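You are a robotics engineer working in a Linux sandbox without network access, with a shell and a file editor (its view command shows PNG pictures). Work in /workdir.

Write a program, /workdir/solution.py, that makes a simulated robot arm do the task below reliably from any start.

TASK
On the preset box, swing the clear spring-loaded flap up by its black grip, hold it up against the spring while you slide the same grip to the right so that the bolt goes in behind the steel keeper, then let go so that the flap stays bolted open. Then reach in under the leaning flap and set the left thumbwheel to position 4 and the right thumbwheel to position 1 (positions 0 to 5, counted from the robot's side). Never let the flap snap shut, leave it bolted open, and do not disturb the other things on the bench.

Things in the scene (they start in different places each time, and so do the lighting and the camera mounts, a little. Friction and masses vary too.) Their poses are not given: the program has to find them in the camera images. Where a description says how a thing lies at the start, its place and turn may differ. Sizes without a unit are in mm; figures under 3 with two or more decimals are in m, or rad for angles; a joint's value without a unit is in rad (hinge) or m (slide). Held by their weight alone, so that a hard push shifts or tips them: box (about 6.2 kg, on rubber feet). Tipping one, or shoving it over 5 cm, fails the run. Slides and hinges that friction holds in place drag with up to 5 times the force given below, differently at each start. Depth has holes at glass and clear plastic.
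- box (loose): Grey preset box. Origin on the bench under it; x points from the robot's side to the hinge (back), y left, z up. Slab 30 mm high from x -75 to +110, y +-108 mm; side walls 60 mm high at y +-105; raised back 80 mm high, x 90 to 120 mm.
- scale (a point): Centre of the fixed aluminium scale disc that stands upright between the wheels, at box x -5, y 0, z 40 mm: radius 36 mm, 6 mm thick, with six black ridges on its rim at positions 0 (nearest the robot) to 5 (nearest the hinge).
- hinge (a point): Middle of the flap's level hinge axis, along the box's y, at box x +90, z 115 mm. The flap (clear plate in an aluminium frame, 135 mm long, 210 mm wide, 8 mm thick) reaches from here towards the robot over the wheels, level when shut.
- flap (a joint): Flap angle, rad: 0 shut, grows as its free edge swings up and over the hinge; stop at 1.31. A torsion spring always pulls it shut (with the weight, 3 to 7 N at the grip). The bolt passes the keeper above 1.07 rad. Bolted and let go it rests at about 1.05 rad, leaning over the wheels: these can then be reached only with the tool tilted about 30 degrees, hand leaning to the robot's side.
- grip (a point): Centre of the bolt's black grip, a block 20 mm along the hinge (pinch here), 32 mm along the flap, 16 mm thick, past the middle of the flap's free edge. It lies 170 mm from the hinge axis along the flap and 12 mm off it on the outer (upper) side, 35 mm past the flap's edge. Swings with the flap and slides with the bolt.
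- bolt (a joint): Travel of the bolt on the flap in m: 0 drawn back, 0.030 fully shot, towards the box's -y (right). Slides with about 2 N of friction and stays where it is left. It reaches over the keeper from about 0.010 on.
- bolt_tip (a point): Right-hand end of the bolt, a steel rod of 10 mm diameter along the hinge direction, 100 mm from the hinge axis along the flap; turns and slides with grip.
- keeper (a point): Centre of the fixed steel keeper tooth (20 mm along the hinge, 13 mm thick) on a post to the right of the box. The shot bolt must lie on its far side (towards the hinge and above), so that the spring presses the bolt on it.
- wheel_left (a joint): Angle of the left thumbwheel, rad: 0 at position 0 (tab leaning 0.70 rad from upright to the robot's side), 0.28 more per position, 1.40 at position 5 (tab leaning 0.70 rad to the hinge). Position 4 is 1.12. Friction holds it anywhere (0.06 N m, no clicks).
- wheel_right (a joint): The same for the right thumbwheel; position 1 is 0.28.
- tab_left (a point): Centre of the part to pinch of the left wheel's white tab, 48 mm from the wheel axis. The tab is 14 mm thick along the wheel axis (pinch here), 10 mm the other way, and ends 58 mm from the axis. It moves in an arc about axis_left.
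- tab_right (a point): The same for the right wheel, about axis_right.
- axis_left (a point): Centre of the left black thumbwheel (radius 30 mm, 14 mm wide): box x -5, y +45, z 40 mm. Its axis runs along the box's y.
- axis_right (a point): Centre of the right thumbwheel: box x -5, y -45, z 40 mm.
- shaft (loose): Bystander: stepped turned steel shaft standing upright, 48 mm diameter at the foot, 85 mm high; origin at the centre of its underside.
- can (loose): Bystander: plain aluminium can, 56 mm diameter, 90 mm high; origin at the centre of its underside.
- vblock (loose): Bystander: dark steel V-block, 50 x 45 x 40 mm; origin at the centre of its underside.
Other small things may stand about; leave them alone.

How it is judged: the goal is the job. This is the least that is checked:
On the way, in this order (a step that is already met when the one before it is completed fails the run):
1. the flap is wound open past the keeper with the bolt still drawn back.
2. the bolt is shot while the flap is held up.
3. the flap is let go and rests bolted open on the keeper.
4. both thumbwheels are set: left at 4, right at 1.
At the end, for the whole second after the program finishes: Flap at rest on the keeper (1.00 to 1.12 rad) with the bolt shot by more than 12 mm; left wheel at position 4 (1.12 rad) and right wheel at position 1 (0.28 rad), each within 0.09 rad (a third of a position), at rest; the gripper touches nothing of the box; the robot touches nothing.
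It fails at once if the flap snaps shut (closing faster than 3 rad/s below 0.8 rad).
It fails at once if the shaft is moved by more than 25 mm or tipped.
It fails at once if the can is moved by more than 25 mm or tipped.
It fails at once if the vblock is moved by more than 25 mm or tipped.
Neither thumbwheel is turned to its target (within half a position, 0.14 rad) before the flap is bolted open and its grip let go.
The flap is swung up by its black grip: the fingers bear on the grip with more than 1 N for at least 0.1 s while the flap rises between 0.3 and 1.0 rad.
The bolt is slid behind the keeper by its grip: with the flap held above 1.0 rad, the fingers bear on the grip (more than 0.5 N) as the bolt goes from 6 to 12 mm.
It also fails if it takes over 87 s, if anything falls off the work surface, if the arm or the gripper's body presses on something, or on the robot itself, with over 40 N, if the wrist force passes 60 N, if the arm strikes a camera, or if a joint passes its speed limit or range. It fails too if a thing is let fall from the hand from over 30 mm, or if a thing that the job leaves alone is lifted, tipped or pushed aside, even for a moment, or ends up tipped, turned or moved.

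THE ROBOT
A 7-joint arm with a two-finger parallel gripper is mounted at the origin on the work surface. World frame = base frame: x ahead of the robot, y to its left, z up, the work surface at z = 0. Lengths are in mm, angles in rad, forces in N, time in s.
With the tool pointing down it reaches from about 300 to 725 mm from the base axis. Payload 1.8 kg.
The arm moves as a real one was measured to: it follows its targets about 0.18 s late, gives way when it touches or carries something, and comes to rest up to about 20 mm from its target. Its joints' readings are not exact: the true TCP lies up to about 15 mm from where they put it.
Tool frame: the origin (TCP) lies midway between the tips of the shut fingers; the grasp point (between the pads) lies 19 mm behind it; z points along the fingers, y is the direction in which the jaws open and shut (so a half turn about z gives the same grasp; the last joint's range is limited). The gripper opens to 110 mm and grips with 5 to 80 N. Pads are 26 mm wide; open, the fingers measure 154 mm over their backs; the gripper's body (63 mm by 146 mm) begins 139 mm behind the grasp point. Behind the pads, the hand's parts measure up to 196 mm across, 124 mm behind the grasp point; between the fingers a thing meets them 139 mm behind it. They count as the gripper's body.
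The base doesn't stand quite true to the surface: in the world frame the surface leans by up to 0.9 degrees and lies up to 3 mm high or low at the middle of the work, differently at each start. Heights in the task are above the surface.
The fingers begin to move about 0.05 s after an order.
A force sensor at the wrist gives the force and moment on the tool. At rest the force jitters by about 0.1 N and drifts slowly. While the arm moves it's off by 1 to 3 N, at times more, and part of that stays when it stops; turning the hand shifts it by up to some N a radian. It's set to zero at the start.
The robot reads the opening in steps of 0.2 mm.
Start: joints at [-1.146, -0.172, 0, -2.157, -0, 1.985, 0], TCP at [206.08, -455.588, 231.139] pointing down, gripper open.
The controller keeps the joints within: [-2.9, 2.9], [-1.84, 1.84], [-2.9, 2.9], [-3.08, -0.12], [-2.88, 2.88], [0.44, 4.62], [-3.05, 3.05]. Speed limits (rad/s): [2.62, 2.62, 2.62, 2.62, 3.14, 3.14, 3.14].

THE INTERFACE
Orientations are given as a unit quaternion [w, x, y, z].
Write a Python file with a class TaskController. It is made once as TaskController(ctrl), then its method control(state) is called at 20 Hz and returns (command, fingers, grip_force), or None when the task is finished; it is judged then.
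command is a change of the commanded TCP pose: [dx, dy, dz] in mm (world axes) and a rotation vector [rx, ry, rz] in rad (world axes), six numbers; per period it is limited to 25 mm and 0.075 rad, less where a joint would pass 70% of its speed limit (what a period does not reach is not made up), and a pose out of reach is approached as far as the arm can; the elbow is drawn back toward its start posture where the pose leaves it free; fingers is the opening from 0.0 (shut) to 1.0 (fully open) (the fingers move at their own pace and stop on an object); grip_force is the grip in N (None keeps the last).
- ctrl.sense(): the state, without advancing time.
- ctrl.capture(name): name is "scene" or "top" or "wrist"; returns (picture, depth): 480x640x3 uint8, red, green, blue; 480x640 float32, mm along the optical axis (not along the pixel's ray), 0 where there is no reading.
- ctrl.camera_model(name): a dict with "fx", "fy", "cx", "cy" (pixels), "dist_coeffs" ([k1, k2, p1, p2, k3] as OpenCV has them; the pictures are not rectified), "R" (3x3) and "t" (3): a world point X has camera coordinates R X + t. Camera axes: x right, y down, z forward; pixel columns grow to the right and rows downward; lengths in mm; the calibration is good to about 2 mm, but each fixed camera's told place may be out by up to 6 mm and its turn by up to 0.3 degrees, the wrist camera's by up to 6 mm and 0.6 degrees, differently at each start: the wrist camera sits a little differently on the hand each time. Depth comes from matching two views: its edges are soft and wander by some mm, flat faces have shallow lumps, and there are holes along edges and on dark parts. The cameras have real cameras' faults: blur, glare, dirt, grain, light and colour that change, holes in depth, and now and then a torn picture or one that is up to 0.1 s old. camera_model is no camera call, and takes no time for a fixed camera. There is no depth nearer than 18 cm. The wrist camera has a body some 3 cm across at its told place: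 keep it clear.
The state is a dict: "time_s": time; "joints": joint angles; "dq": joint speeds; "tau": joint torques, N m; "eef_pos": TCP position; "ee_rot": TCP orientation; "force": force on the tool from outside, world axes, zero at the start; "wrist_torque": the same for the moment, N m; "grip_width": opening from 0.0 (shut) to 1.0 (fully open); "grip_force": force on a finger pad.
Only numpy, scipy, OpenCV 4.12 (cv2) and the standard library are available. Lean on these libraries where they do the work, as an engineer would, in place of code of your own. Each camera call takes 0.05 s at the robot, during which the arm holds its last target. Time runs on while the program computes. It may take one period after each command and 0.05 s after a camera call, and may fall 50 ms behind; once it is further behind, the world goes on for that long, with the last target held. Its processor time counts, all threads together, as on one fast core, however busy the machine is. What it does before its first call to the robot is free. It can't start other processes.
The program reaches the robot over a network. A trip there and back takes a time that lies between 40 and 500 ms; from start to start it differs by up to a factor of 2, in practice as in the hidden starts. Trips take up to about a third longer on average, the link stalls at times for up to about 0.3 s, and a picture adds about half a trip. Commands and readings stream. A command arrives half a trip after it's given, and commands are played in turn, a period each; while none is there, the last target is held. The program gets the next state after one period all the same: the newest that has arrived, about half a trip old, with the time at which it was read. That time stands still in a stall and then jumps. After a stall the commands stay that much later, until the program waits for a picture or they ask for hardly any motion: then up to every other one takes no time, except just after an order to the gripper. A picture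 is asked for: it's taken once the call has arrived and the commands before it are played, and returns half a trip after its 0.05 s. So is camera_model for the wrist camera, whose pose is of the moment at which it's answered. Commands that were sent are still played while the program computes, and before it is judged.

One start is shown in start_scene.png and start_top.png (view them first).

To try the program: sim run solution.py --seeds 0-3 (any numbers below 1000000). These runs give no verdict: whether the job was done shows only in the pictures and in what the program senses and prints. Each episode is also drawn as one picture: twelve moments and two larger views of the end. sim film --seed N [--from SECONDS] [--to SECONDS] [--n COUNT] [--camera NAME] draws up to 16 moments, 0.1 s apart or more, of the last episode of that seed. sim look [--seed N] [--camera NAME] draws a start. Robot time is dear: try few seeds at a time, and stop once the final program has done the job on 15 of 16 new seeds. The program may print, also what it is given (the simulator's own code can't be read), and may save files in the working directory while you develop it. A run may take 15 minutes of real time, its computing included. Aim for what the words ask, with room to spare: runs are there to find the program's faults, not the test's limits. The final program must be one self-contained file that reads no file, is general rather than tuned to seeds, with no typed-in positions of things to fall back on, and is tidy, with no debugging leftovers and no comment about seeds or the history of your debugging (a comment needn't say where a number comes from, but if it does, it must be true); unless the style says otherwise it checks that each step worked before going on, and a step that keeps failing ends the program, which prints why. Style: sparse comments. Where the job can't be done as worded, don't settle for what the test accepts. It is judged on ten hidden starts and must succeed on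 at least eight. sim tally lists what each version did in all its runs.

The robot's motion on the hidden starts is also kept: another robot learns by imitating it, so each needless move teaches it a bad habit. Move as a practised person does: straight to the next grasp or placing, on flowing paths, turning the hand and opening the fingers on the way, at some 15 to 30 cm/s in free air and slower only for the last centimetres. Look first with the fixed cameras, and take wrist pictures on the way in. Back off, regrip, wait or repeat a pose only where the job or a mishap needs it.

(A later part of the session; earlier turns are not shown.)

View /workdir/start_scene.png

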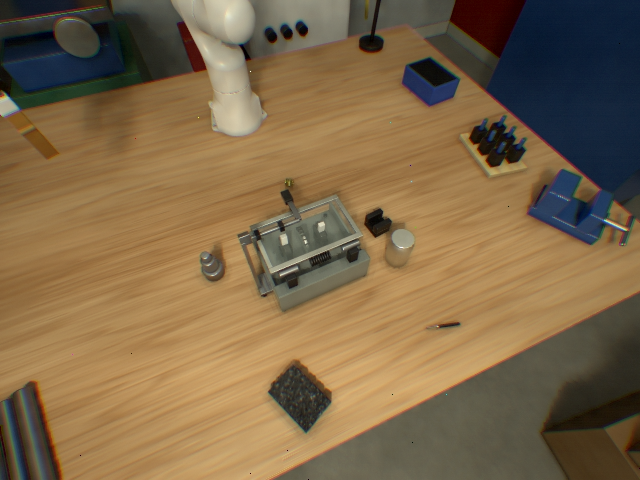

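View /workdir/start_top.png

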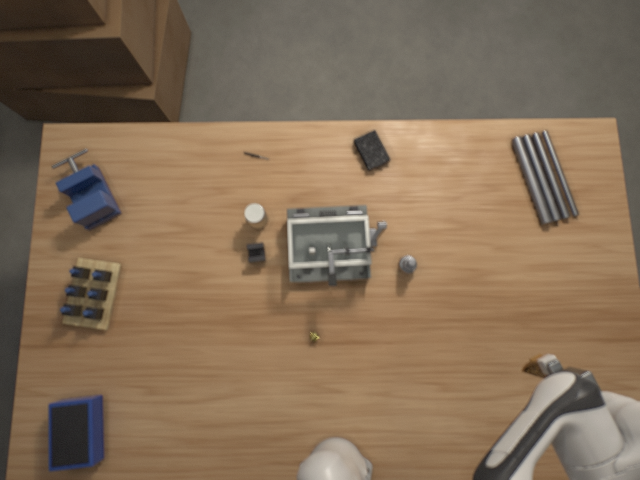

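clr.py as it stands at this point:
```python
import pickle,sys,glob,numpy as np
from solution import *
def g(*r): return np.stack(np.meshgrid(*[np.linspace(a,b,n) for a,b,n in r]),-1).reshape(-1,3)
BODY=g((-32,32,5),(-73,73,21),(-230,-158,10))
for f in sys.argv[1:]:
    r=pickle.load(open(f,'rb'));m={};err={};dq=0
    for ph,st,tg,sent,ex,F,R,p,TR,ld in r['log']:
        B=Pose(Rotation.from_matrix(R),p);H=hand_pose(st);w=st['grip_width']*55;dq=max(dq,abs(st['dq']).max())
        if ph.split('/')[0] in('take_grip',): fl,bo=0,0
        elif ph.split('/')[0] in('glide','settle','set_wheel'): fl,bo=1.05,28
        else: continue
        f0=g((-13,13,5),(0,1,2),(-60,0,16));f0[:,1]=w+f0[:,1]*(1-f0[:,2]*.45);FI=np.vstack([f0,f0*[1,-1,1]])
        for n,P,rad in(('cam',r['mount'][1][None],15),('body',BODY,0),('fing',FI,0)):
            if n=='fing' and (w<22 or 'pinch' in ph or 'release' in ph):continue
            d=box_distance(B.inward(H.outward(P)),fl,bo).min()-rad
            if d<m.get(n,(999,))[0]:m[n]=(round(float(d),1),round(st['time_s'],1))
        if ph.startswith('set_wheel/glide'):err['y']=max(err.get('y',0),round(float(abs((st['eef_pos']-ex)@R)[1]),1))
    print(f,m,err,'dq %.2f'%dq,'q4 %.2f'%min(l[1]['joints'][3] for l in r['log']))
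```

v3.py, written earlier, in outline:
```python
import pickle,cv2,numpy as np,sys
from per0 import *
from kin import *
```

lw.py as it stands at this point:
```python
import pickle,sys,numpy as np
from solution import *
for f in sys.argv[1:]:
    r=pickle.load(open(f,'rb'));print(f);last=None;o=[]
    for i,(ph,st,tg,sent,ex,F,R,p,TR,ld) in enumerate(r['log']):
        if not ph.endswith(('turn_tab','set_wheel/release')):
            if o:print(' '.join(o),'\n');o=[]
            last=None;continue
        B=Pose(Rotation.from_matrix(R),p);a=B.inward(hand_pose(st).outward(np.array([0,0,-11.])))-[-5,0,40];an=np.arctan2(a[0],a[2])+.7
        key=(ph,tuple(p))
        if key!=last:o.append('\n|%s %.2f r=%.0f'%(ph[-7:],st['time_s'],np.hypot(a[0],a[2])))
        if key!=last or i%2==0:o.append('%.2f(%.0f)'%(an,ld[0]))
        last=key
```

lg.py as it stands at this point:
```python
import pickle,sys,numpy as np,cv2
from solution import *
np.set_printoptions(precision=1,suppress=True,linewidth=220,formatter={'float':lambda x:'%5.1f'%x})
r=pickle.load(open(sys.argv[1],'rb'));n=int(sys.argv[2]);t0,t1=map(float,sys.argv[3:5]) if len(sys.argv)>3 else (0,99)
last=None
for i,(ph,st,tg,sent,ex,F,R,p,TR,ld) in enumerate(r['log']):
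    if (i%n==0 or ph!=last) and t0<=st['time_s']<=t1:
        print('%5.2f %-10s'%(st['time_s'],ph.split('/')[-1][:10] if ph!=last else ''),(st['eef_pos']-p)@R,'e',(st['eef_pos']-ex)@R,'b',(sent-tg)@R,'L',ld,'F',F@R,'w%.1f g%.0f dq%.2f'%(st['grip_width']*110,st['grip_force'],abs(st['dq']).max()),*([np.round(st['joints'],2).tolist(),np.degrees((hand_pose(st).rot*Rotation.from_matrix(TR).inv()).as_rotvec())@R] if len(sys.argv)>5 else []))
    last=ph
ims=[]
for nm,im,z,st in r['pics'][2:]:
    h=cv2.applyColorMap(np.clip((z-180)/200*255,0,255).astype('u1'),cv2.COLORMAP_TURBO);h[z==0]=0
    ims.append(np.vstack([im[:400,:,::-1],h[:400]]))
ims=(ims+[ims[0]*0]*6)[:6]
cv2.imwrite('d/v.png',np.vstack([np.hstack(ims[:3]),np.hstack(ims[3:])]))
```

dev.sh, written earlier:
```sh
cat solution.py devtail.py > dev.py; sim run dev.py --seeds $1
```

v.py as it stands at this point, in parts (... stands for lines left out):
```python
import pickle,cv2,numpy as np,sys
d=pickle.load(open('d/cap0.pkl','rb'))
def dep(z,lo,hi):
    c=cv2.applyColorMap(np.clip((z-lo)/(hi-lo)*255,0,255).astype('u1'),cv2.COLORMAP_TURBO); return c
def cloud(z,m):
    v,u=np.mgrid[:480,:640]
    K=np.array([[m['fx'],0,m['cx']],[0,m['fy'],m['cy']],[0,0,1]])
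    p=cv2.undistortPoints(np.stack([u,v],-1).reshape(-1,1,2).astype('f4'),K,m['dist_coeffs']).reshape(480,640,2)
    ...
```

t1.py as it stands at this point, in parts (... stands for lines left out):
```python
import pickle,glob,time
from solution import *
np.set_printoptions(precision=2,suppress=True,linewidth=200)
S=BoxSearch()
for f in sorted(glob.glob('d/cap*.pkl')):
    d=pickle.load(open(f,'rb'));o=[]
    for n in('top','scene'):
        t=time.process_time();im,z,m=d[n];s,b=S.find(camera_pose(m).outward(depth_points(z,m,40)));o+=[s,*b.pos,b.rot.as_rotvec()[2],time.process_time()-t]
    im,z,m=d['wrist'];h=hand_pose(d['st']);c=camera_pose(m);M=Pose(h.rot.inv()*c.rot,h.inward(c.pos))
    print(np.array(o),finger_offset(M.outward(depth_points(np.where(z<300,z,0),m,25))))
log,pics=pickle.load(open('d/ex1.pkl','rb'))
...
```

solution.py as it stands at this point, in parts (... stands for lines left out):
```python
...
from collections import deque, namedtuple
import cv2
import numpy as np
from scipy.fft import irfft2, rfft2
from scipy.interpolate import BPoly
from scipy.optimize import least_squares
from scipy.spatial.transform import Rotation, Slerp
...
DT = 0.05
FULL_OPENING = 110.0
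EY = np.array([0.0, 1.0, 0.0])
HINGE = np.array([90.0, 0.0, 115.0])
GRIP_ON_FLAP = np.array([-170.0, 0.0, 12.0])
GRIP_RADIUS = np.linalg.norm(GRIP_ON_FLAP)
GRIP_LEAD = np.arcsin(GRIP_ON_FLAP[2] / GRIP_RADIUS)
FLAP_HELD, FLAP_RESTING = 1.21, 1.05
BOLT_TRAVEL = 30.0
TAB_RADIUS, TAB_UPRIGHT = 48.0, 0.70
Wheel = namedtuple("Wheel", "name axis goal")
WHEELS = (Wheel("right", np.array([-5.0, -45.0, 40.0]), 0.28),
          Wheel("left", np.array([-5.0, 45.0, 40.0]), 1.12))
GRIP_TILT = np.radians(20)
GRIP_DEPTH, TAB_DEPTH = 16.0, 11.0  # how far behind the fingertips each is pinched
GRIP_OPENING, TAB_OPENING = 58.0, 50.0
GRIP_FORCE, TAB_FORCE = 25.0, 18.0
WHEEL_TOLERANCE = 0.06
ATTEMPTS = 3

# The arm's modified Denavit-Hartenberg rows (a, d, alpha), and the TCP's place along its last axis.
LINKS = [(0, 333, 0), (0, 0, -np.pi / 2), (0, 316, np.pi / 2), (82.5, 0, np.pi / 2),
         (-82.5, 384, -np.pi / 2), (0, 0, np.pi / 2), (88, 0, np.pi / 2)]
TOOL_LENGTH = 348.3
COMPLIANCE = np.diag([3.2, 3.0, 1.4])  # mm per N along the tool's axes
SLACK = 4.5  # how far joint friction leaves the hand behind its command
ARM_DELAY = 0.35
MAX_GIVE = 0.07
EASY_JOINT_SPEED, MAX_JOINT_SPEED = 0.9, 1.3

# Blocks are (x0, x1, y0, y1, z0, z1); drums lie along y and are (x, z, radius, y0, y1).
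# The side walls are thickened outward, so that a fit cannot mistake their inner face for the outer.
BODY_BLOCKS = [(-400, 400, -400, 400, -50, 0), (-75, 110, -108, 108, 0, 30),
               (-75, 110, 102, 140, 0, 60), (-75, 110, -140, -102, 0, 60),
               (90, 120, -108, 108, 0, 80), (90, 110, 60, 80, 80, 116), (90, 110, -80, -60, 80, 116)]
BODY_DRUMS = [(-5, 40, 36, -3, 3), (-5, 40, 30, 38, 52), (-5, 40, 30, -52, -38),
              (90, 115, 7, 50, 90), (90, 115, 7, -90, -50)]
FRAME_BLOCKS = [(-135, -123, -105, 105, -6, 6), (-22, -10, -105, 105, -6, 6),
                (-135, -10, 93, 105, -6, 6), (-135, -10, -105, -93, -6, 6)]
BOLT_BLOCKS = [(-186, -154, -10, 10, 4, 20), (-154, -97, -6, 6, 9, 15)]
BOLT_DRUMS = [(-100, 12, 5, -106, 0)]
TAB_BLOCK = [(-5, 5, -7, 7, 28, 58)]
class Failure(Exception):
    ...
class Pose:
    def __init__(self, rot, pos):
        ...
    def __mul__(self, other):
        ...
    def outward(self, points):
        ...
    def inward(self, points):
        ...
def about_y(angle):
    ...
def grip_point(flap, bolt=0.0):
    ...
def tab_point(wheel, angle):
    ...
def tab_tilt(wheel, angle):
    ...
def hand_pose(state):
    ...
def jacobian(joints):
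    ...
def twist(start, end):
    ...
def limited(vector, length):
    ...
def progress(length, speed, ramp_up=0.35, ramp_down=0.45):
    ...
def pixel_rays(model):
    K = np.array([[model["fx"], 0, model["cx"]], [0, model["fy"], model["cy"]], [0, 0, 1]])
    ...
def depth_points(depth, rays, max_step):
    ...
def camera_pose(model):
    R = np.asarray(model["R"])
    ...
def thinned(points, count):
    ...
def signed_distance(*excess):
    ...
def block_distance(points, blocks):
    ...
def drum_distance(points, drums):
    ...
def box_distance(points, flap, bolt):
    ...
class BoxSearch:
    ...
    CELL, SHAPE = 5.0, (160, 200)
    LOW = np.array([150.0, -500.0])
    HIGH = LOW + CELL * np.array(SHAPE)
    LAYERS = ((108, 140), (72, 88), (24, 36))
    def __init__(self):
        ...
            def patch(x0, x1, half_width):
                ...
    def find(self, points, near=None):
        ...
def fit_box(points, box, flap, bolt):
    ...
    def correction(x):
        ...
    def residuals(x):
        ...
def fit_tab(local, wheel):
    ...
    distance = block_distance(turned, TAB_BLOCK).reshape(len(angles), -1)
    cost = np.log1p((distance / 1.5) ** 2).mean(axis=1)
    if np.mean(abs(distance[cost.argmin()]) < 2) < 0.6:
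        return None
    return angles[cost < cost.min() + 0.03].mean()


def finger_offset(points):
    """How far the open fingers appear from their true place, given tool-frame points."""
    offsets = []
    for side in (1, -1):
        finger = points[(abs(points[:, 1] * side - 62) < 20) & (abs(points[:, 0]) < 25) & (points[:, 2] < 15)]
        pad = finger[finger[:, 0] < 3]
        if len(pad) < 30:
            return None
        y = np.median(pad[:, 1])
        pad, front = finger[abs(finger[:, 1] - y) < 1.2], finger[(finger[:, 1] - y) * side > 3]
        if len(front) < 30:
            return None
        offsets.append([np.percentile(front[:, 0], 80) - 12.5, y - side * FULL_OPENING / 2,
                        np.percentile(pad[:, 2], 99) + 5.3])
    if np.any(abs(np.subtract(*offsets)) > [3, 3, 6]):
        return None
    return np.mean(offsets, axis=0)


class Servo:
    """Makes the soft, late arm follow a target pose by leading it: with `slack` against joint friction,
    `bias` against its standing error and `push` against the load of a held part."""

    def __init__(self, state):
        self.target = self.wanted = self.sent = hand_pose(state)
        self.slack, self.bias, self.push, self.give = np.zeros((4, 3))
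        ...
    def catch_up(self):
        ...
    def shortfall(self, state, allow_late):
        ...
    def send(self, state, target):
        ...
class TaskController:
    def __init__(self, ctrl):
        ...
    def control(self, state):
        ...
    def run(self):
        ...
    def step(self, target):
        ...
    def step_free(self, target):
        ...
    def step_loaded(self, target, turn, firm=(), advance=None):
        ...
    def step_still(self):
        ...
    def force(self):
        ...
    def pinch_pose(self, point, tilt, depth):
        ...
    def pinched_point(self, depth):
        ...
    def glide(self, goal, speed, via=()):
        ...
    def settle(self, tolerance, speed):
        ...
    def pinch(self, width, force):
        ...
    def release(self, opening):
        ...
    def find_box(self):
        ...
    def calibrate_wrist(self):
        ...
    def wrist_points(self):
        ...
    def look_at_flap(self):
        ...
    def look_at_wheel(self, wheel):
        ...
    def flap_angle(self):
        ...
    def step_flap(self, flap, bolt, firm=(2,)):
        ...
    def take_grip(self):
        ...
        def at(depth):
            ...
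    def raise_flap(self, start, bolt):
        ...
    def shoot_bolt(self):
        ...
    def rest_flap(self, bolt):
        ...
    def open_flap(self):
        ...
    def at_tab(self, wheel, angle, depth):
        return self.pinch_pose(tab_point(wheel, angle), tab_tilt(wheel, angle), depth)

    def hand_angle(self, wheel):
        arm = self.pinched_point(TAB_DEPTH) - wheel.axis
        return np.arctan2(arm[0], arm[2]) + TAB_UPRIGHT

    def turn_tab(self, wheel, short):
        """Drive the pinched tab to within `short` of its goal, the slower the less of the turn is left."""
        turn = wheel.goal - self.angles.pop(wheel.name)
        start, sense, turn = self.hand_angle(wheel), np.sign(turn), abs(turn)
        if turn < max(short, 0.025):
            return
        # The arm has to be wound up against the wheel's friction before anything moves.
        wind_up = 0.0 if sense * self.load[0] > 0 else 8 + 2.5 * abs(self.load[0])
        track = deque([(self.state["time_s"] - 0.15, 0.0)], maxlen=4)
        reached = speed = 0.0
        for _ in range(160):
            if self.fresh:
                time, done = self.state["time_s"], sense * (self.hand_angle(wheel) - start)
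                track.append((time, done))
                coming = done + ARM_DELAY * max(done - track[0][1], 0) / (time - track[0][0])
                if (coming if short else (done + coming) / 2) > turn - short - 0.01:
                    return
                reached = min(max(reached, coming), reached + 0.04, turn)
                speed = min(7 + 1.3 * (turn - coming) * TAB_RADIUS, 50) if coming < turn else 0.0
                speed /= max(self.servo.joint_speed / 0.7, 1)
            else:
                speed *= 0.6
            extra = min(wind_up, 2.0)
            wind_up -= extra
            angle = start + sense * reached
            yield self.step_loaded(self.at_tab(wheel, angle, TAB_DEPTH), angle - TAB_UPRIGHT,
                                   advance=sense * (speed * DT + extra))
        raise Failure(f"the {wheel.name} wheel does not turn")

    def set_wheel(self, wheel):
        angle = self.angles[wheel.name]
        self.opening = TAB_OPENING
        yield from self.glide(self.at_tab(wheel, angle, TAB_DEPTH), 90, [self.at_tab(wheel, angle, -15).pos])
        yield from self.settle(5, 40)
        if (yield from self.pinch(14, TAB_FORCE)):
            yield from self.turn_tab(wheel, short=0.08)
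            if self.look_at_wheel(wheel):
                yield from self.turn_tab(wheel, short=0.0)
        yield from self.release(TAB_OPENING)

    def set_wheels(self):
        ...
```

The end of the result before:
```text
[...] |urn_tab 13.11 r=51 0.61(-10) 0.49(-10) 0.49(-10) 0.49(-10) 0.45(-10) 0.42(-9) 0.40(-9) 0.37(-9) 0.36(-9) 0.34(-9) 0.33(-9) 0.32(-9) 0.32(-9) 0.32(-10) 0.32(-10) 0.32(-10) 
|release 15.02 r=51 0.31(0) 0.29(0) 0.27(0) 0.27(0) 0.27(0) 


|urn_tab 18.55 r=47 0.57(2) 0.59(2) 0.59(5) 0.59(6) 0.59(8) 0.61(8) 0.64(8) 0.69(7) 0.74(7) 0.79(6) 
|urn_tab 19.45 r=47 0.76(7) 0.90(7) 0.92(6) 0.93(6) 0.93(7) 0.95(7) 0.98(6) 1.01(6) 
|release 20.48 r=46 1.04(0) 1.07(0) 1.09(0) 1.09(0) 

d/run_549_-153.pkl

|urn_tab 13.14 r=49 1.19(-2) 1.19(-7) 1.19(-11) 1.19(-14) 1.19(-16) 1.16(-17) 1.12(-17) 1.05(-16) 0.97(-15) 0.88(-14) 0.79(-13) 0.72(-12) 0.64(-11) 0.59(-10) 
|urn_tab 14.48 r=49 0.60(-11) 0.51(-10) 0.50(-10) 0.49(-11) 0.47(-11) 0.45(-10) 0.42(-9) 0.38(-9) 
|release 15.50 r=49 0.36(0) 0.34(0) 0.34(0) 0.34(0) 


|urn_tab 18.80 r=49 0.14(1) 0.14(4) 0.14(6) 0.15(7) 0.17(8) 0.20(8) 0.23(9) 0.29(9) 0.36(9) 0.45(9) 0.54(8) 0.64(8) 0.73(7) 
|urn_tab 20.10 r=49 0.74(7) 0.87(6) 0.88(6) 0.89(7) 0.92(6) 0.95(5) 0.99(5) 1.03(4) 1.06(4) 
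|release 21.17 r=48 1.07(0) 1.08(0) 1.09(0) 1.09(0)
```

```bash
cd /workdir; python3 - <<'E'
s=open('solution.py').read()
def rep(a,b):
    global s
    assert s.count(a)==1,(s.count(a),a);s=s.replace(a,b)
def span(a,b,new):
    global s
    i=s.index(a);j=s.index(b,i);s=s[:i]+new+s[j:]
span("    def turn_tab(self","        # The arm has to be wound",'''    def turn_tab(self, wheel, rough):
        """Drive the pinched tab towards its goal, the slower the less of the turn is left.
        A rough turn ends a little short, once the hand is slow enough for a picture."""
        turn = wheel.goal - self.angles.pop(wheel.name)
        start, sense = self.hand_angle(wheel), np.sign(turn)
        turn = abs(turn) - (0.05 if rough else 0.0)
        if turn < 0.03:
            return
''')
span("                coming = done + ARM","                reached = min(",'''                rate = max(done - track[0][1], 0) / (time - track[0][0])
                coming = done + ARM_DELAY * rate
                if (done > turn - 0.1 and rate < 0.25) if rough else (done + 0.2 * rate > turn - 0.012):
                    return
''')
rep("short=0.08","rough=True");rep("short=0.0","rough=False")
open('solution.py','w').write(s)
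E
mv d/run* d/old; bash dev.sh 8,12,13,14,15 | grep -v drawn; python3 clr.py d/run*
```

```text
seed 8: ran (25.22 s, 0.58 s of it while the program computed)
  peaks (forces smoothed over 0.04 s; joint_speed as a share of its limit): {'wrist_N': 13.11, 'joint_speed': 0.32}
  printed:
      fit d [-1.  -1.9 -0. ] rot [-1.1 -0.6  1.2] share 0.91  80ms
      fit d [-3.7  5.2 -2.6] rot [0.4 0.7 0.5] share 0.87  72ms right 0.975 left 0.48
      fit d [-2.4  1.1 -1.2] rot [0.1 0.1 0.1] share 0.90  80ms right 0.425 left None
      fit d [3.1 0.9 1.8] rot [ 0.1 -0.4 -0.2] share 0.87  76ms right 0.325 left 0.53
      fit d [ 0.3 -1.3 -1.4] rot [-0. -0. -0.] share 0.92  76ms right 0.335 left 0.991
      fit d [-1.7  0.3  0.4] rot [0.1 0.2 0. ] share 0.87  72ms right 0.33 left 1.125
    Done: flap bolted open; right wheel at 0.33 rad, left wheel at 1.12 rad
    d/run_548_+027.pkl yaw -13 glide@0.0 settle@2.9 glide@3.4 settle@4.8 pinch@5.0 raise_flap@5.3 shoot_bolt@7.1 rest_flap@8.5 release@9.5 glide@9.9 settle@11.3 glide@11.5 settle@12.9 pinch@13.1 turn_tab@13.4 release@16.2 glide@16.6 settle@17.6 glide@18.0 settle@19.3 pinch@19.5 turn_tab@19.8 release@22.1 glide@22.5 settle@23.3
seed 12: ran (25.35 s, 0.57 s of it while the program computed)
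  peaks (forces smoothed over 0.04 s; joint_speed as a share of its limit): {'wrist_N': 12.92, 'joint_speed': 0.33}
  printed:
      fit d [ 4.9 -2.9  0.6] rot [-0.9 -1.7 -0.2] share 0.92  76ms
      fit d [-5.8  5.6 -4.3] rot [0.5 0.7 0.7] share 0.86  76ms right 0.735 left 0.775
      fit d [-1.9 -0.9 -1. ] rot [-0.1  0.2  0.1] share 0.92  64ms right 0.41 left 0.77
      fit d [3.6 0.5 0.7] rot [ 0.1 -0.2 -0. ] share 0.89  80ms right 0.265 left 0.775
      fit d [-0.8 -2.1 -0.9] rot [ 0. -0.  0.] share 0.94  68ms right 0.275 left 1.02
      fit d [-0.8  0.9  0.3] rot [ 0.2  0.2 -0. ] share 0.86  80ms right 0.265 left 1.15
    Done: flap bolted open; right wheel at 0.26 rad, left wheel at 1.15 rad
    d/run_521_+188.pkl yaw 4 glide@0.0 settle@3.3 glide@3.8 settle@5.1 pinch@5.3 raise_flap@5.6 shoot_bolt@7.5 rest_flap@8.7 release@9.7 glide@10.2 settle@11.6 glide@11.9 settle@13.2 pinch@13.4 turn_tab@13.8 release@16.6 glide@17.0 settle@18.1 glide@18.5 settle@19.8 pinch@19.9 turn_tab@20.2 release@22.0 glide@22.4 settle@23.2
seed 13: ran (25.7 s, 0.53 s of it while the program computed)
  peaks (forces smoothed over 0.04 s; joint_speed as a share of its limit): {'wrist_N': 11.35, 'joint_speed': 0.33}
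  printed:
      fit d [-0.9 -3.4  0.7] rot [-0.9 -0.7 -0. ] share 0.90  84ms
      fit d [-2.   6.2 -1. ] rot [0.3 0.2 0.3] share 0.86  72ms right 0.905 left 0.675
      fit d [-2.7  1.4 -0.6] rot [0.3 0.3 0.1] share 0.91  79ms right 0.41 left 0.665
      fit d [ 4.1 -1.4  2.1] rot [ 0.1 -0.5 -0. ] share 0.88  82ms right 0.3 left 0.675
      fit d [-1.9 -0.4 -1.3] rot [0.1 0.1 0.1] share 0.94  68ms right 0.3 left 1.025
      fit d [0.6 0.5 0.7] rot [-0.   0.2 -0.1] share 0.87  72ms right 0.3 left 1.11
    Done: flap bolted open; right wheel at 0.30 rad, left wheel at 1.11 rad
    d/run_564_+105.pkl yaw 3 glide@0.0 settle@3.0 glide@3.8 settle@5.0 pinch@5.1 raise_flap@5.4 shoot_bolt@7.4 rest_flap@8.4 release@9.5 glide@10.0 settle@11.5 glide@11.8 settle@13.1 pinch@13.3 turn_tab@13.7 release@16.6 glide@16.9 settle@17.9 glide@18.3 settle@19.7 pinch@19.8 turn_tab@20.1 release@22.4 glide@22.8 settle@23.6
seed 14: ran (24.13 s, 0.62 s of it while the program computed)
  peaks (forces smoothed over 0.04 s; joint_speed as a share of its limit): {'wrist_N': 10.52, 'joint_speed': 0.29}
  printed:
      fit d [ 0.4 -5.   0.6] rot [-1.5 -0.4 -0.6] share 0.91  76ms
      fit d [0.2 0.8 0.9] rot [-0.1  0.3  0.5] share 0.85  76ms right 0.755 left 0.815
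      fit d [-3.3  1.4 -1.6] rot [0.1 0.5 0. ] share 0.89  80ms right 0.41 left 0.83
      fit d [4.5 1.3 1.8] rot [ 0.2 -0.6  0. ] share 0.86  72ms right 0.295 left 0.815
      fit d [ 1.5 -0.4  0.4] rot [ 0.1 -0.3  0. ] share 0.92  68ms right 0.3 left 0.98
      fit d [-1.3  0.4 -0.3] rot [-0.1  0.4 -0. ] share 0.85  68ms right 0.285 left 1.13
    Done: flap bolted open; right wheel at 0.28 rad, left wheel at 1.13 rad
    d/run_550_+027.pkl yaw 30 glide@0.0 settle@2.7 glide@3.0 settle@4.2 pinch@4.3 raise_flap@4.5 shoot_bolt@6.5 rest_flap@7.5 release@8.6 glide@9.0 settle@10.4 glide@10.7 settle@11.9 pinch@12.1 turn_tab@12.5 release@15.0 glide@15.3 settle@16.4 glide@16.5 settle@18.0 pinch@18.1 turn_tab@18.4 release@20.3 glide@20.8 settle@21.6
seed 15: ran (1.93 s, 0.05 s of it while the program computed)
  peaks (forces smoothed over 0.04 s; joint_speed as a share of its limit): {'wrist_N': 0.05, 'joint_speed': 0.0}
  printed:
    Stopped: the wrist camera does not see the fingers
    d/run_557_+142.pkl yaw -33 
5 run
d/run_521_+188.pkl {'cam': (33.6, 13.6), 'body': (37.3, 22.3), 'fing': (6.8, 10.2)} {'y': 12.2} dq 1.04 q4 -2.83
d/run_548_+027.pkl {'cam': (28.5, 13.6), 'body': (36.1, 22.3), 'fing': (6.7, 9.9)} {'y': 11.9} dq 0.91 q4 -2.83
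d/run_550_+027.pkl {'cam': (34.2, 12.3), 'body': (45.5, 20.6), 'fing': (4.0, 9.6)} {'y': 7.4} dq 0.90 q4 -2.80
Traceback (most recent call last):
  File "/workdir/clr.py", line 18, in <module>
    print(f,m,err,'dq %.2f'%dq,'q4 %.2f'%min(l[1]['joints'][3] for l in r['log']))
                                         ~~~^^^^^^^^^^^^^^^^^^^^^^^^^^^^^^^^^^^^^
ValueError: min() iterable argument is empty
```

```bash
cd /workdir; cat > fc.py <<'E'
import pickle,sys
from solution import *
from v3 import plot
r=pickle.load(open('d/run_557_+142.pkl','rb'));M=Pose(Rotation.from_matrix(r['mount'][0]),r['mount'][1]);rows=[]
for n,im,z,st in r['pics'][1:3]:
    p=depth_points(z,r['lens'],25);P=M.outward(p[p[:,2]<300])
    h=cv2.applyColorMap(np.clip((z-180)/100*255,0,255).astype('u1'),cv2.COLORMAP_TURBO);h[z==0]=0
    rows.append(np.vstack([np.hstack([im[...,::-1],h]),np.hstack([plot(P,(1,2),((-80,80),(-60,20)),P[:,0]/40+.5,4),plot(P,(1,0),((-80,80),(-40,40)),P[:,2]/60+1,4)])]))
cv2.imwrite('d/v.png',np.vstack(rows))
E
python3 fc.py; python3 lw.py d/run_548*
```

View /workdir/d/v.png

```text
d/run_548_+027.pkl

|urn_tab 13.40 r=50 0.96(-2) 0.96(-5) 0.96(-8) 0.95(-10) 0.95(-12) 0.95(-14) 0.92(-14) 0.88(-13) 0.81(-12) 0.74(-11) 0.69(-11) 0.64(-10) 0.59(-10) 0.56(-10) 0.55(-10) 0.51(-11) 0.49(-11) 0.47(-11) 0.44(-11) 0.42(-11) 
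|urn_tab 15.40 r=51 0.44(-12) 0.40(-12) 0.40(-12) 0.39(-12) 0.36(-11) 0.34(-11) 
|release 16.23 r=51 0.32(0) 0.32(0) 0.31(0) 0.31(0) 


|urn_tab 19.76 r=48 0.58(1) 0.58(2) 0.58(5) 0.59(6) 0.60(7) 0.65(6) 0.71(6) 0.77(5) 0.82(4) 0.84(4) 0.84(4) 0.97(2) 0.98(2) 1.00(3) 1.01(3) 
|urn_tab 21.21 r=51 1.01(4) 1.09(4) 1.10(4) 1.11(4) 1.13(4) 
|release 22.12 r=51 1.15(0) 1.17(0) 1.19(0) 1.19(0)
```

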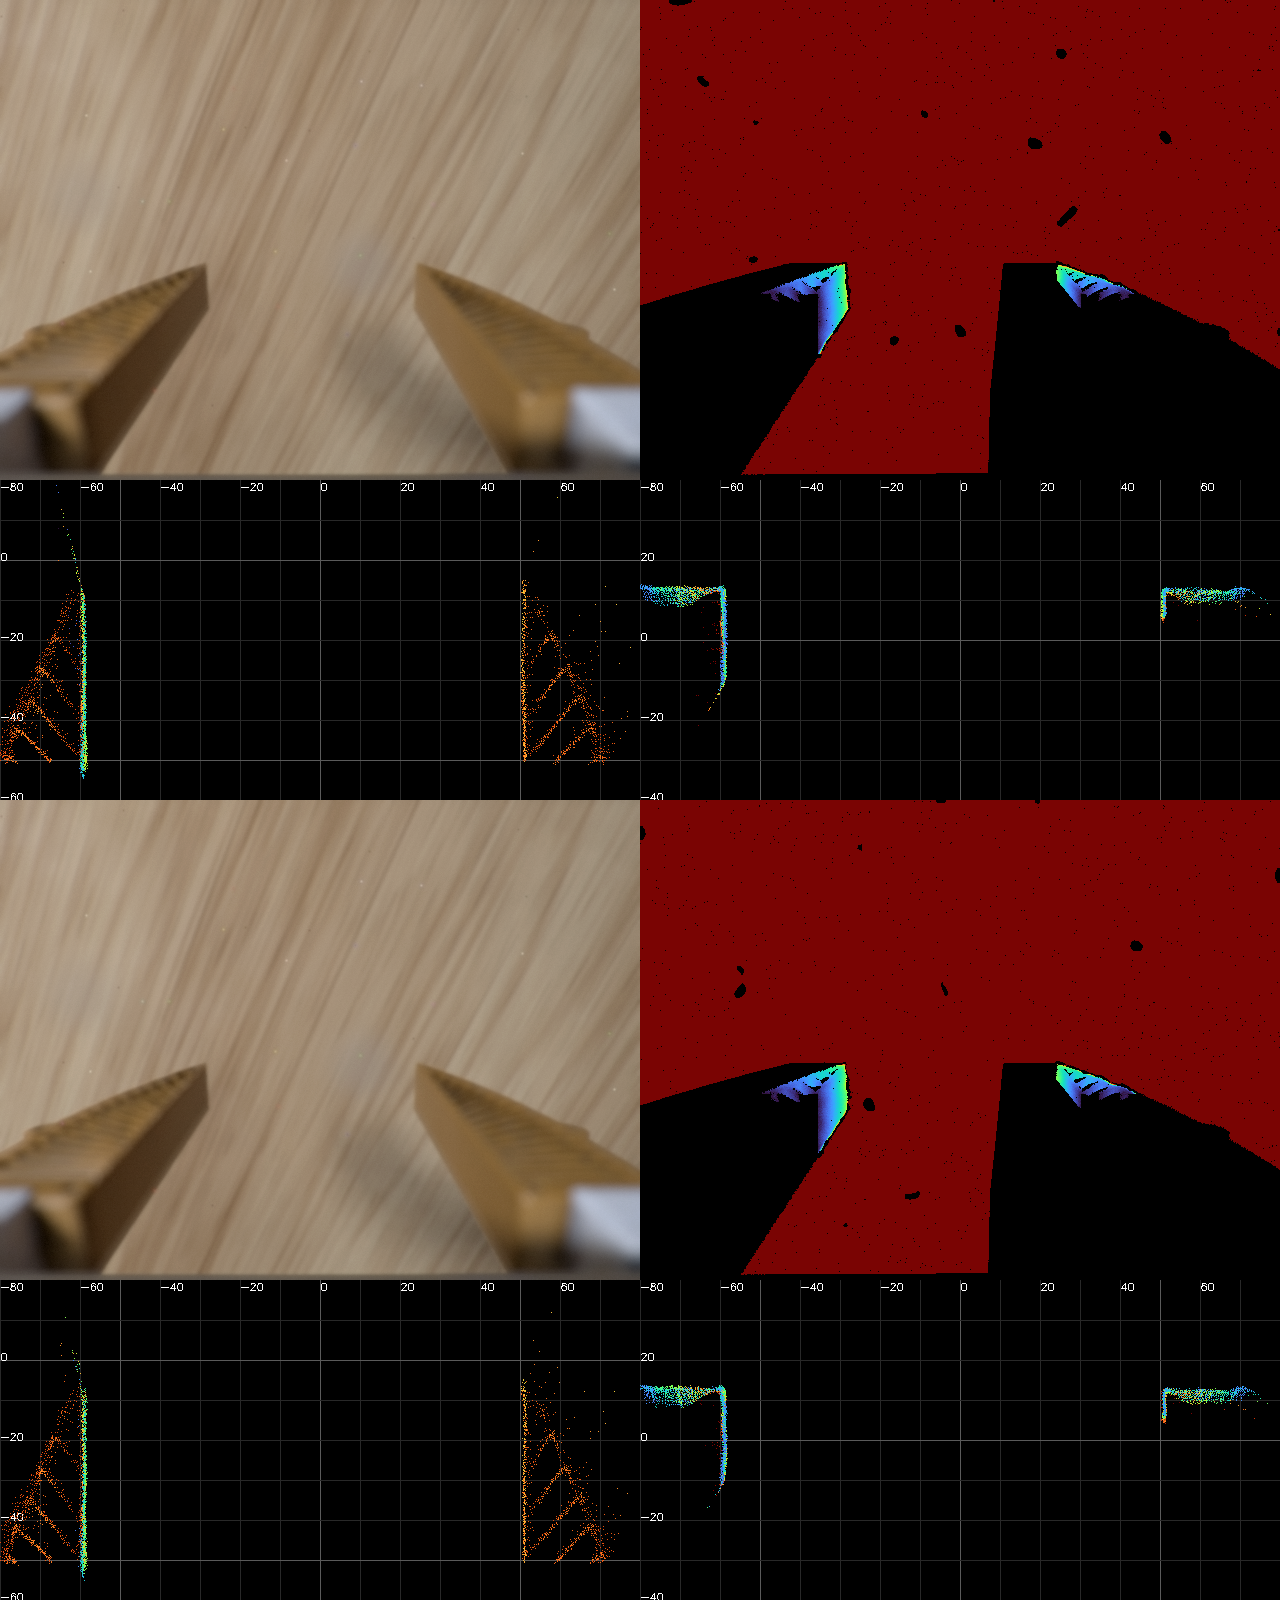

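```bash
cd /workdir; python3 - <<'E'
s=open('solution.py').read()
i=s.index("def finger_offset");j=s.index("class Servo")
s=s[:i]+'''def finger_offset(points):
    """How far the open fingers appear from their true place, given tool-frame points; None if unseen."""
    offsets = []
    for side in (1, -1):
        x, y, z = (points * [1, side, 1]).T
        finger = (abs(y - 62) < 20) & (abs(x) < 25) & (z < 15)
        if finger.sum() < 150:
            continue
        pad = np.median(y[finger & (y < np.percentile(y[finger], 5) + 1.5)])
        front = finger & (y > pad + 3)
        if front.sum() < 30:
            continue
        tip = np.percentile(z[finger & (abs(y - pad) < 1.2)], 99)
        offsets.append([np.percentile(x[front], 80), side * (pad - FULL_OPENING / 2), tip])
    if not offsets:
        return None
    offset = np.mean(offsets, axis=0) - FINGER_CORNER
    return limited(offset, 10) if np.linalg.norm(offset) < 16 else None


'''+s[j:]
s=s.replace("TOOL_LENGTH = 348.3\n","TOOL_LENGTH = 348.3\nFINGER_CORNER = np.array([12.5, 0.0, -5.3])  # side face and tip of a finger, as depth pictures show them\n")
open('solution.py','w').write(s)
E
cat > t2.py <<'E'
import pickle,glob
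from solution import *
np.set_printoptions(precision=2,suppress=True,linewidth=200)
d=pickle.load(open('d/cap0.pkl','rb'));im,z,m=d['wrist'];h=hand_pose(d['st']);c=camera_pose(m);M=Pose(h.rot.inv()*c.rot,h.inward(c.pos));rays=pixel_rays(m)
for f in sorted(glob.glob('d/cap*.pkl')):
    p=depth_points(pickle.load(open(f,'rb'))['wrist'][1],rays,25);print(finger_offset(M.outward(p[p[:,2]<300])))
for f in sorted(glob.glob('d/run*')+glob.glob('d/old/run*')):
    r=pickle.load(open(f,'rb'));p=depth_points(r['pics'][1][2],rays,25);L=r['log'];o=''
    if L and len(L[0])==10:
        def pp(l): return Pose(Rotation.from_matrix(l[6]),l[7]).inward(hand_pose(l[1]).outward(np.array([0,0,-16.])))-HINGE
        an=lambda a:np.arctan2(a[2],-a[0])-GRIP_LEAD
        sb=[pp(l) for l in L if l[0]=='shoot_bolt'];rf=[pp(l) for l in L if l[0]=='rest_flap'];rl=[l for l in L if l[0]=='release'];g=[pp(l) for l in L if l[0]=='raise_flap']
        o='grasp %s shoot %.2f..%.2f travel %.1f rest %.3f r %.0f Fup %.1f'%(g[0]-GRIP_ON_FLAP,an(sb[0]),max(map(an,sb+rf)),sb[0][1]-min(a[1] for a in rf),an(pp(rl[2])),np.hypot(*pp(rl[2])[::2]),(rl[0][5]@rl[0][6])@[.87,0,.5])
    print(f[-16:],finger_offset(M.outward(p[p[:,2]<300])),M.pos-r['mount'][1],o)
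E
python3 t2.py
```

```text
[-3.56  3.   -0.07]
[-0.61  3.27 -2.75]
[-1.65 -0.24 -0.46]
[1.18 1.62 6.49]
[-0.06  4.12  0.12]
[-2.62 -2.54  0.4 ]
[4.22 3.14 4.44]
[ 0.2   1.5  -1.32]
[-1.06 -0.11  1.19]
[-4.76  2.69  3.36]
[-3.55 -2.47  4.86]
run_500_+114.pkl [-1.   -0.02  0.42] [-1.    0.    0.42] grasp [-2.45  1.72 -0.9 ] shoot 1.16..1.26 travel 27.7 rest 1.069 r 169 Fup 1.3
run_521_+188.pkl [ 1.24  0.85 -1.76] [ 1.24  0.79 -1.69] grasp [-0.63 -0.19 -0.84] shoot 1.14..1.26 travel 29.6 rest 1.071 r 167 Fup 1.5
run_524_+118.pkl [4.17 3.02 4.65] [4.17 2.88 4.65] grasp [-2.31 -0.34 -0.19] shoot 1.16..1.22 travel 27.4 rest 1.056 r 171 Fup 3.1
run_525_-014.pkl [-3.6   2.97 -0.26] [-3.61  2.93 -0.27] grasp [-2.85 -1.09 -0.58] shoot 1.14..1.22 travel 26.1 rest 1.051 r 170 Fup 3.8
run_525_-015.pkl [-3.6   2.97 -0.26] [-3.61  2.93 -0.27] 
run_526_-013.pkl [-3.6   2.97 -0.26] [-3.61  2.93 -0.27] grasp [-2.17  1.08 -3.68] shoot 1.15..1.24 travel 28.3 rest 1.046 r 168 Fup 3.3
run_526_-015.pkl [-3.6   2.97 -0.26] [-3.61  2.93 -0.27] grasp [-2.85 -1.09 -0.58] shoot 1.14..1.22 travel 26.1 rest 1.051 r 170 Fup 3.8
run_527_-014.pkl [-3.6   2.97 -0.26] [-3.61  2.93 -0.27] grasp [-2.85 -1.09 -0.58] shoot 1.14..1.22 travel 26.1 rest 1.051 r 170 Fup 3.8
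run_528_-096.pkl [0.02 4.14 0.85] [0.02 4.07 0.96] grasp [-0.62 -0.56 -0.85] shoot 1.15..1.21 travel 29.1 rest 1.051 r 170 Fup 2.7
run_532_+010.pkl [ 0.06  1.49 -0.59] [ 0.05  1.51 -0.6 ] grasp [-0.9   0.08 -4.19] shoot 1.16..1.23 travel 31.0 rest 1.042 r 169 Fup 4.8
run_532_+013.pkl [ 0.06  1.49 -0.59] [ 0.05  1.51 -0.6 ] grasp [-2.44 -0.23 -0.6 ] shoot 1.16..1.22 travel 31.1 rest 1.046 r 173 Fup 3.1
run_544_+002.pkl [1.14 1.7  5.74] [1.13 1.69 5.74] grasp [ 4.28  1.77 -2.8 ] shoot 1.16..1.37 travel 30.8 rest 1.074 r 164 Fup 8.3
run_547_+027.pkl [-4.84  3.63  3.64] [-4.84  3.61  3.64] grasp [0.1  0.77 1.86] shoot 1.14..1.34 travel 31.7 rest 1.094 r 167 Fup 3.1
run_548_+028.pkl [-1.59 -0.24  0.62] [-1.6  -0.3   0.62] grasp [-2.39 -1.54 -1.46] shoot 1.15..1.25 travel 27.4 rest 1.065 r 169 Fup 1.4
run_549_-153.pkl [-3.57 -2.46  5.14] [-3.57 -2.52  5.15] grasp [-1.33 -0.8   0.3 ] shoot 1.14..1.34 travel 31.0 rest 1.052 r 171 Fup 4.7
run_553_+033.pkl [-2.65 -2.58  0.2 ] [-2.65 -2.59  0.2 ] grasp [-0.67 -0.47 -1.25] shoot 1.15..1.22 travel 30.0 rest 1.040 r 172 Fup 1.7
run_585_-004.pkl [-4.82  2.6   3.43] [-4.82  2.57  3.41] grasp [-0.95 -1.1   2.38] shoot 1.17..1.31 travel 29.1 rest 1.088 r 170 Fup 3.8
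run_586_-005.pkl [-4.82  2.6   3.43] [-4.82  2.57  3.41] grasp [-0.45 -0.99 -2.83] shoot 1.16..1.29 travel 30.5 rest 1.071 r 165 Fup 7.3
run_589_-046.pkl [-0.57  3.28 -2.48] [-0.57  3.22 -2.32] grasp [ 1.19 -1.3   0.7 ] shoot 1.16..1.24 travel 27.3 rest 1.078 r 168 Fup 1.7
run_521_+188.pkl [ 1.24  0.85 -1.76] [ 1.24  0.79 -1.69] grasp [-0.63 -0.19 -0.84] shoot 1.14..1.26 travel 29.6 rest 1.071 r 167 Fup 1.5
run_548_+027.pkl [-1.59 -0.24  0.62] [-1.6  -0.3   0.62] grasp [-2.39 -1.54 -1.46] shoot 1.15..1.25 travel 27.4 rest 1.065 r 169 Fup 1.4
run_550_+027.pkl [-2.91  2.72  1.66] [-2.91  2.68  1.66] grasp [-2.15 -0.51 -0.18] shoot 1.16..1.21 travel 29.6 rest 1.046 r 172 Fup 3.0
run_557_+142.pkl [ 0.02 -3.97 -1.8 ] [-0.01  0.   -0.02] 
run_564_+105.pkl [-0.51  4.89  0.05] [-0.52  4.81  0.05] grasp [-0.76 -0.66 -0.14] shoot 1.15..1.24 travel 28.6 rest 1.064 r 169 Fup 3.2
```

```bash
cd /workdir; python3 lg.py d/old/run_549_-153.pkl 3 4.2 8.7; echo; python3 lg.py d/old/run_547_+027.pkl 3 5.1 9.7
```

```text
 4.30 raise_flap [-75.9  -0.7 112.3] e [ -1.4  -0.7   0.2] b [  7.1  -1.4   5.4] L [  0.0   0.1   1.1] F [ -0.5   0.5  -0.1] w17.9 g25 dq0.06
 4.45            [-75.9  -0.6 112.2] e [ -1.4  -0.6   0.3] b [  9.1  -0.5   8.8] L [  0.0   0.4   3.2] F [ -0.4  -0.8  -0.5] w17.9 g25 dq0.04
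 4.59            [-75.8  -0.7 112.4] e [ -1.3  -0.7   0.0] b [  8.8  -0.2   7.1] L [  0.0   0.5   2.1] F [ -2.1  -0.8  -1.3] w17.9 g25 dq0.05
 4.75            [-75.6  -0.8 114.2] e [ -1.9  -0.8  -5.4] b [  9.6  -0.2   7.2] L [  0.0   0.5   2.2] F [ -3.3  -1.6  -3.3] w17.9 g25 dq0.23
 4.80            [-75.5  -0.9 115.8] e [ -4.9  -0.9 -21.3] b [ 11.1  -0.2   7.9] L [ -0.0   0.5   2.6] F [ -3.9  -2.0  -3.4] w17.9 g25 dq0.30
 5.05            [-72.7  -1.7 136.1] e [ -8.4  -1.7 -21.8] b [ 12.9  -0.4   8.5] L [ -0.0   0.4   3.1] F [ -5.2  -3.8  -3.5] w17.9 g25 dq0.25
 5.19            [-71.3  -2.0 142.4] e [-15.9  -2.0 -36.0] b [ 18.5  -1.1  11.4] L [ -0.0   0.2   5.0] F [ -5.5  -3.2  -5.2] w17.9 g25 dq0.06
 5.35            [-69.4  -2.3 149.0] e [-25.6  -2.3 -48.5] b [ 26.6  -2.0  14.7] L [ -0.0  -0.1   7.6] F [ -7.8  -4.0  -5.2] w17.9 g25 dq0.36
 5.50            [-63.5  -3.0 165.3] e [-33.8  -3.0 -49.7] b [ 35.4  -2.7  17.3] L [ -0.0  -0.4  10.3] F [ -9.9  -3.2  -3.8] w17.9 g25 dq0.46
 5.54            [-60.9  -3.4 171.3] e [-47.4  -3.4 -59.1] b [ 39.2  -2.8  16.8] L [ -0.0  -0.4  11.1] F [ -9.5  -2.2  -4.2] w17.9 g25 dq0.45
 5.80            [-29.7  -5.0 217.3] e [-34.4  -5.0 -26.3] b [ 45.9  -2.8  17.5] L [ -0.0  -0.4  13.2] F [ -7.9  -2.2  -3.9] w17.9 g25 dq0.63
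 5.96            [ -5.1  -5.9 238.8] e [-28.9  -5.9 -15.3] b [ 50.4  -2.8  18.4] L [ -0.0  -0.4  14.6] F [ -9.3  -1.2  -1.2] w17.9 g25 dq0.71
 6.10            [ 18.7  -6.6 253.3] e [-20.1  -6.6  -7.2] b [ 53.5  -2.9  19.7] L [ -0.2  -0.4  15.7] F [-10.6  -2.2   0.8] w17.9 g25 dq0.65
 6.20 shoot_bolt [ 35.0  -7.0 260.5] e [ -8.9  -7.0  -1.7] b [ 54.0  -5.5  20.0] L [ -0.4  -1.3  15.8] F [-10.1  -2.7   0.6] w17.9 g25 dq0.61
 6.24            [ 41.5  -7.1 262.9] e [ -3.7  -7.1   0.2] b [ 53.2  -8.0  19.9] L [ -0.4  -2.1  15.6] F [ -9.2  -2.3   1.2] w17.9 g25 dq0.57
 6.40            [ 61.4  -7.5 268.4] e [ 15.0  -7.5   5.2] b [ 45.6 -15.2  17.8] L [ -0.7  -4.5  13.1] F [ -8.8  -1.8   2.2] w17.9 g25 dq0.35
 6.55            [ 67.2  -7.6 269.5] e [ 20.5  -0.6   6.3] b [ 38.9 -12.7  16.4] L [ -1.4  -3.7  10.9] F [-11.8  -2.0   0.9] w17.9 g25 dq0.15
 6.69            [ 66.9  -8.4 269.4] e [ 20.2   5.9   6.2] b [ 33.9 -12.2  15.5] L [ -1.8  -3.5   9.3] F [-11.0   3.2   1.8] w17.9 g25 dq0.04
 6.85            [ 66.5  -9.0 269.3] e [ 19.8  13.9   6.0] b [ 28.6 -17.2  14.4] L [ -2.3  -5.2   7.6] F [ -9.7   7.6   2.0] w18.2 g25 dq0.08
 6.94            [ 66.1 -10.7 269.2] e [ 19.4  20.8   5.9] b [ 25.1 -20.5  13.4] L [ -2.4  -6.3   6.5] F [ -7.9   7.4   1.2] w18.2 g25 dq0.07
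 7.15            [ 64.3 -18.4 268.7] e [ 17.7  17.6   5.5] b [ 19.3 -26.2  11.6] L [ -2.5  -8.2   4.6] F [ -6.5   7.8   0.0] w18.2 g25 dq0.13
 7.30            [ 62.0 -27.1 268.1] e [ 15.3   9.7   4.8] b [ 14.7 -28.6  10.2] L [ -2.6  -9.0   3.1] F [ -7.2   6.9   1.3] w18.2 g25 dq0.14
 7.45 rest_flap  [ 59.5 -35.4 267.3] e [ 12.8   1.6   4.1] b [ 11.5 -27.1   9.6] L [ -3.0  -8.5   2.1] F [ -7.2   7.7   2.6] w18.2 g25 dq0.11
 7.60            [ 57.3 -37.6 266.7] e [ 10.6  -0.5   3.5] b [  7.9 -23.8   9.4] L [ -3.5  -7.4   1.1] F [ -7.0   9.6   4.0] w18.4 g25 dq0.07
 7.75            [ 53.5 -37.4 265.8] e [  8.1  -0.4   2.9] b [  5.7 -20.6   9.3] L [ -4.0  -6.3   0.7] F [ -6.0   8.8   2.9] w18.4 g25 dq0.08
 7.89            [ 49.7 -37.3 264.7] e [ 11.1  -0.2   4.2] b [  3.0 -17.6   8.9] L [ -4.4  -5.3   0.1] F [ -5.7   8.5   2.6] w18.4 g25 dq0.13
 8.05            [ 42.6 -37.0 262.6] e [ 12.2   0.1   5.2] b [ -0.5 -15.2   7.9] L [ -4.8  -4.5  -0.8] F [ -4.9   7.4   2.0] w18.4 g25 dq0.26
 8.20            [ 34.0 -36.7 259.6] e [ 11.7   0.4   5.8] b [ -3.4 -12.6   7.0] L [ -5.1  -3.6  -1.4] F [ -4.6   7.4   1.8] w18.2 g25 dq0.28
 8.35            [ 25.5 -36.3 256.0] e [ 11.1   0.7   6.3] b [ -6.2 -10.7   5.8] L [ -5.3  -3.0  -2.1] F [ -3.4   5.8   1.6] w18.2 g25 dq0.29
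 8.50            [ 21.6 -36.0 254.3] e [ 15.0   1.0   9.1] b [ -9.8  -8.9   3.8] L [ -5.4  -2.4  -3.2] F [  3.7   5.7   0.8] w18.2 g25 dq0.25
 8.54 release    [ 21.5 -36.0 254.3] e [ 17.4   1.1  10.6] b [-31.1  -8.3 -11.0] L [  0.0   0.0   0.0] F [  4.5   6.2   1.4] w18.2 g25 dq0.24
 8.65            [ 21.3 -35.8 254.3] e [ 22.2   1.2  13.9] b [-13.3  -5.0  -1.7] L [  0.0   0.0   0.0] F [  7.3   6.3   2.5] w18.2 g25 dq0.22

 5.23 raise_flap [-74.3   0.7 113.9] e [  0.2   0.7   1.9] b [  4.2   7.8   3.2] L [  0.0   0.1   0.9] F [  1.4  -2.5  -0.1] w17.9 g25 dq0.11
 5.38            [-74.3   0.7 113.6] e [  0.2   0.7   1.6] b [  5.8   8.7   6.1] L [ -0.0   0.4   2.6] F [ -2.0  -1.8   1.9] w17.9 g25 dq0.12
 5.53            [-74.3   0.7 113.5] e [  0.2   0.7   1.1] b [  5.0   8.9   4.1] L [ -0.1   0.4   1.4] F [ -2.2  -2.3   2.5] w17.9 g25 dq0.11
 5.68            [-74.3   0.7 113.9] e [ -0.5   0.7  -5.6] b [  5.6   8.8   4.3] L [ -0.1   0.4   1.5] F [  0.1  -1.3  -1.5] w17.9 g25 dq0.15
 5.83            [-74.0   0.6 116.5] e [ -3.4   0.6 -20.7] b [  9.3   8.8   6.9] L [ -0.0   0.4   3.1] F [  1.0  -1.7  -4.0] w17.9 g25 dq0.22
 5.98            [-72.7   0.3 123.8] e [ -8.3   0.3 -34.1] b [ 14.1   8.8   9.6] L [  0.0   0.4   4.8] F [ -1.8  -2.3  -4.6] w17.9 g25 dq0.37
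 6.13            [-69.8  -0.4 136.3] e [-14.4  -0.4 -42.0] b [ 20.4   8.6  12.4] L [  0.0   0.3   6.9] F [ -3.9  -2.2  -4.7] w17.9 g25 dq0.46
 6.28            [-64.3  -1.2 153.2] e [-20.5  -1.2 -44.2] b [ 27.3   8.2  14.8] L [  0.0   0.2   8.9] F [ -7.5  -3.1  -4.0] w18.2 g25 dq0.47
 6.43            [-53.5  -2.3 176.3] e [-23.8  -2.3 -38.6] b [ 33.6   7.4  16.1] L [ -0.1  -0.1  10.6] F [-11.1  -3.7  -2.6] w18.2 g25 dq0.43
 6.58            [-37.7  -3.5 200.6] e [-24.2  -3.5 -29.8] b [ 38.9   6.8  16.2] L [ -0.2  -0.3  12.0] F [ -7.4  -3.1  -3.1] w18.2 g25 dq0.43
 6.73            [-13.9  -4.6 226.1] e [-18.6  -4.6 -17.5] b [ 41.7   6.7  15.5] L [ -0.2  -0.3  12.7] F [ -6.1  -2.0  -2.7] w18.2 g25 dq0.50
 6.88            [  6.7  -5.4 241.6] e [-17.2  -5.4 -12.5] b [ 43.5   5.9  15.5] L [ -0.2  -0.6  13.3] F [ -7.8  -3.9  -1.1] w17.9 g25 dq0.53
 7.03            [ 29.9  -6.3 254.1] e [ -8.9  -6.3  -6.3] b [ 44.9   4.5  15.9] L [ -0.2  -1.0  13.7] F [ -7.7  -4.8   0.2] w17.9 g25 dq0.51
 7.08 shoot_bolt [ 36.1  -6.5 256.7] e [ -5.8  -6.5  -4.8] b [ 44.9   1.7  16.0] L [ -0.3  -2.0  13.7] F [ -8.0  -5.0   0.7] w17.9 g25 dq0.48
 7.18            [ 50.3  -6.9 261.8] e [  5.1  -6.9  -1.0] b [ 42.7  -4.1  15.5] L [ -0.5  -3.9  13.0] F [ -8.4  -5.9   1.8] w17.9 g25 dq0.36
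 7.33            [ 62.7  -7.3 265.1] e [ 16.3  -4.5   1.9] b [ 35.9 -10.3  13.7] L [ -0.8  -6.0  10.8] F [ -7.8  -5.3   1.6] w17.9 g25 dq0.15
 7.48            [ 66.9  -8.3 265.9] e [ 20.2   0.1   2.7] b [ 30.4  -5.5  12.1] L [ -0.9  -4.4   9.0] F [ -7.2   1.8  -0.2] w17.9 g25 dq0.05
 7.63            [ 67.0  -8.4 265.9] e [ 20.3   7.8   2.6] b [ 25.5  -7.4  10.6] L [ -1.0  -5.0   7.4] F [ -8.2   3.6   1.2] w17.9 g25 dq0.09
 7.78            [ 67.4  -8.6 265.8] e [ 20.7  16.5   2.6] b [ 20.3 -13.0   9.1] L [ -1.2  -6.9   5.7] F [ -6.7   6.5   0.9] w17.7 g25 dq0.10
 7.93            [ 64.6  -8.6 265.2] e [ 17.9  24.2   1.9] b [ 15.8 -19.3   7.7] L [ -1.2  -9.0   4.2] F [ -7.0   8.4   0.4] w17.7 g25 dq0.15
 8.07            [ 61.1  -9.8 264.4] e [ 14.4  25.8   1.2] b [ 12.3 -27.8   6.5] L [ -1.3 -11.8   3.1] F [ -6.3   9.8  -0.0] w17.7 g25 dq0.19
 8.22            [ 57.2 -16.5 263.4] e [ 10.5  19.6   0.2] b [ 10.0 -32.8   5.7] L [ -1.3 -13.5   2.3] F [ -5.6   9.8   0.2] w17.7 g25 dq0.19
 8.38            [ 53.3 -24.5 262.3] e [  6.7  11.6  -1.0] b [  8.8 -34.6   5.4] L [ -1.3 -14.1   1.9] F [ -5.6   9.6   0.2] w17.7 g25 dq0.17
 8.53 rest_flap  [ 50.5 -32.8 261.3] e [  3.8   3.4  -1.9] b [  8.3 -34.0   5.2] L [ -1.3 -13.9   1.7] F [ -5.3   9.6  -0.7] w17.7 g25 dq0.15
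 8.67            [ 48.4 -37.7 260.7] e [  1.7  -1.5  -2.6] b [  8.2 -30.4   5.3] L [ -1.3 -12.7   1.8] F [ -4.5  11.4  -1.7] w17.9 g25 dq0.11
 8.82            [ 46.2 -37.5 259.9] e [  0.8  -1.3  -2.9] b [  8.9 -26.1   5.7] L [ -1.3 -11.2   2.1] F [ -5.0  11.4  -1.0] w17.9 g25 dq0.04
 8.98            [ 44.5 -37.3 259.3] e [  6.0  -1.1  -1.2] b [  8.0 -22.3   5.5] L [ -1.3 -10.0   1.9] F [ -4.5  10.2  -0.4] w17.9 g25 dq0.05
 9.13            [ 39.7 -37.0 257.6] e [  9.2  -0.8   0.2] b [  5.9 -19.1   4.7] L [ -1.3  -8.9   1.3] F [ -4.0   8.4  -0.6] w17.9 g25 dq0.11
 9.28            [ 33.0 -36.6 254.9] e [ 10.7  -0.5   1.1] b [  4.2 -16.4   4.0] L [ -1.3  -8.0   0.7] F [ -3.4   8.1  -0.6] w17.9 g25 dq0.14
 9.43            [ 29.7 -36.1 253.6] e [ 15.4   0.1   3.8] b [  1.2 -14.4   2.5] L [ -1.2  -7.3  -0.3] F [  2.3   4.9   0.2] w17.9 g25 dq0.14
 9.48 release    [ 29.5 -36.1 253.6] e [ 17.8   0.1   5.3] b [-23.5 -10.1  -7.6] L [  0.0   0.0   0.0] F [  3.7   5.6  -0.2] w17.9 g25 dq0.14
 9.58            [ 29.2 -36.0 253.6] e [ 22.6   0.2   8.3] b [-10.9  -1.3  -0.8] L [  0.0   0.0   0.0] F [  6.0   5.1   0.4] w17.9 g25 dq0.13
```

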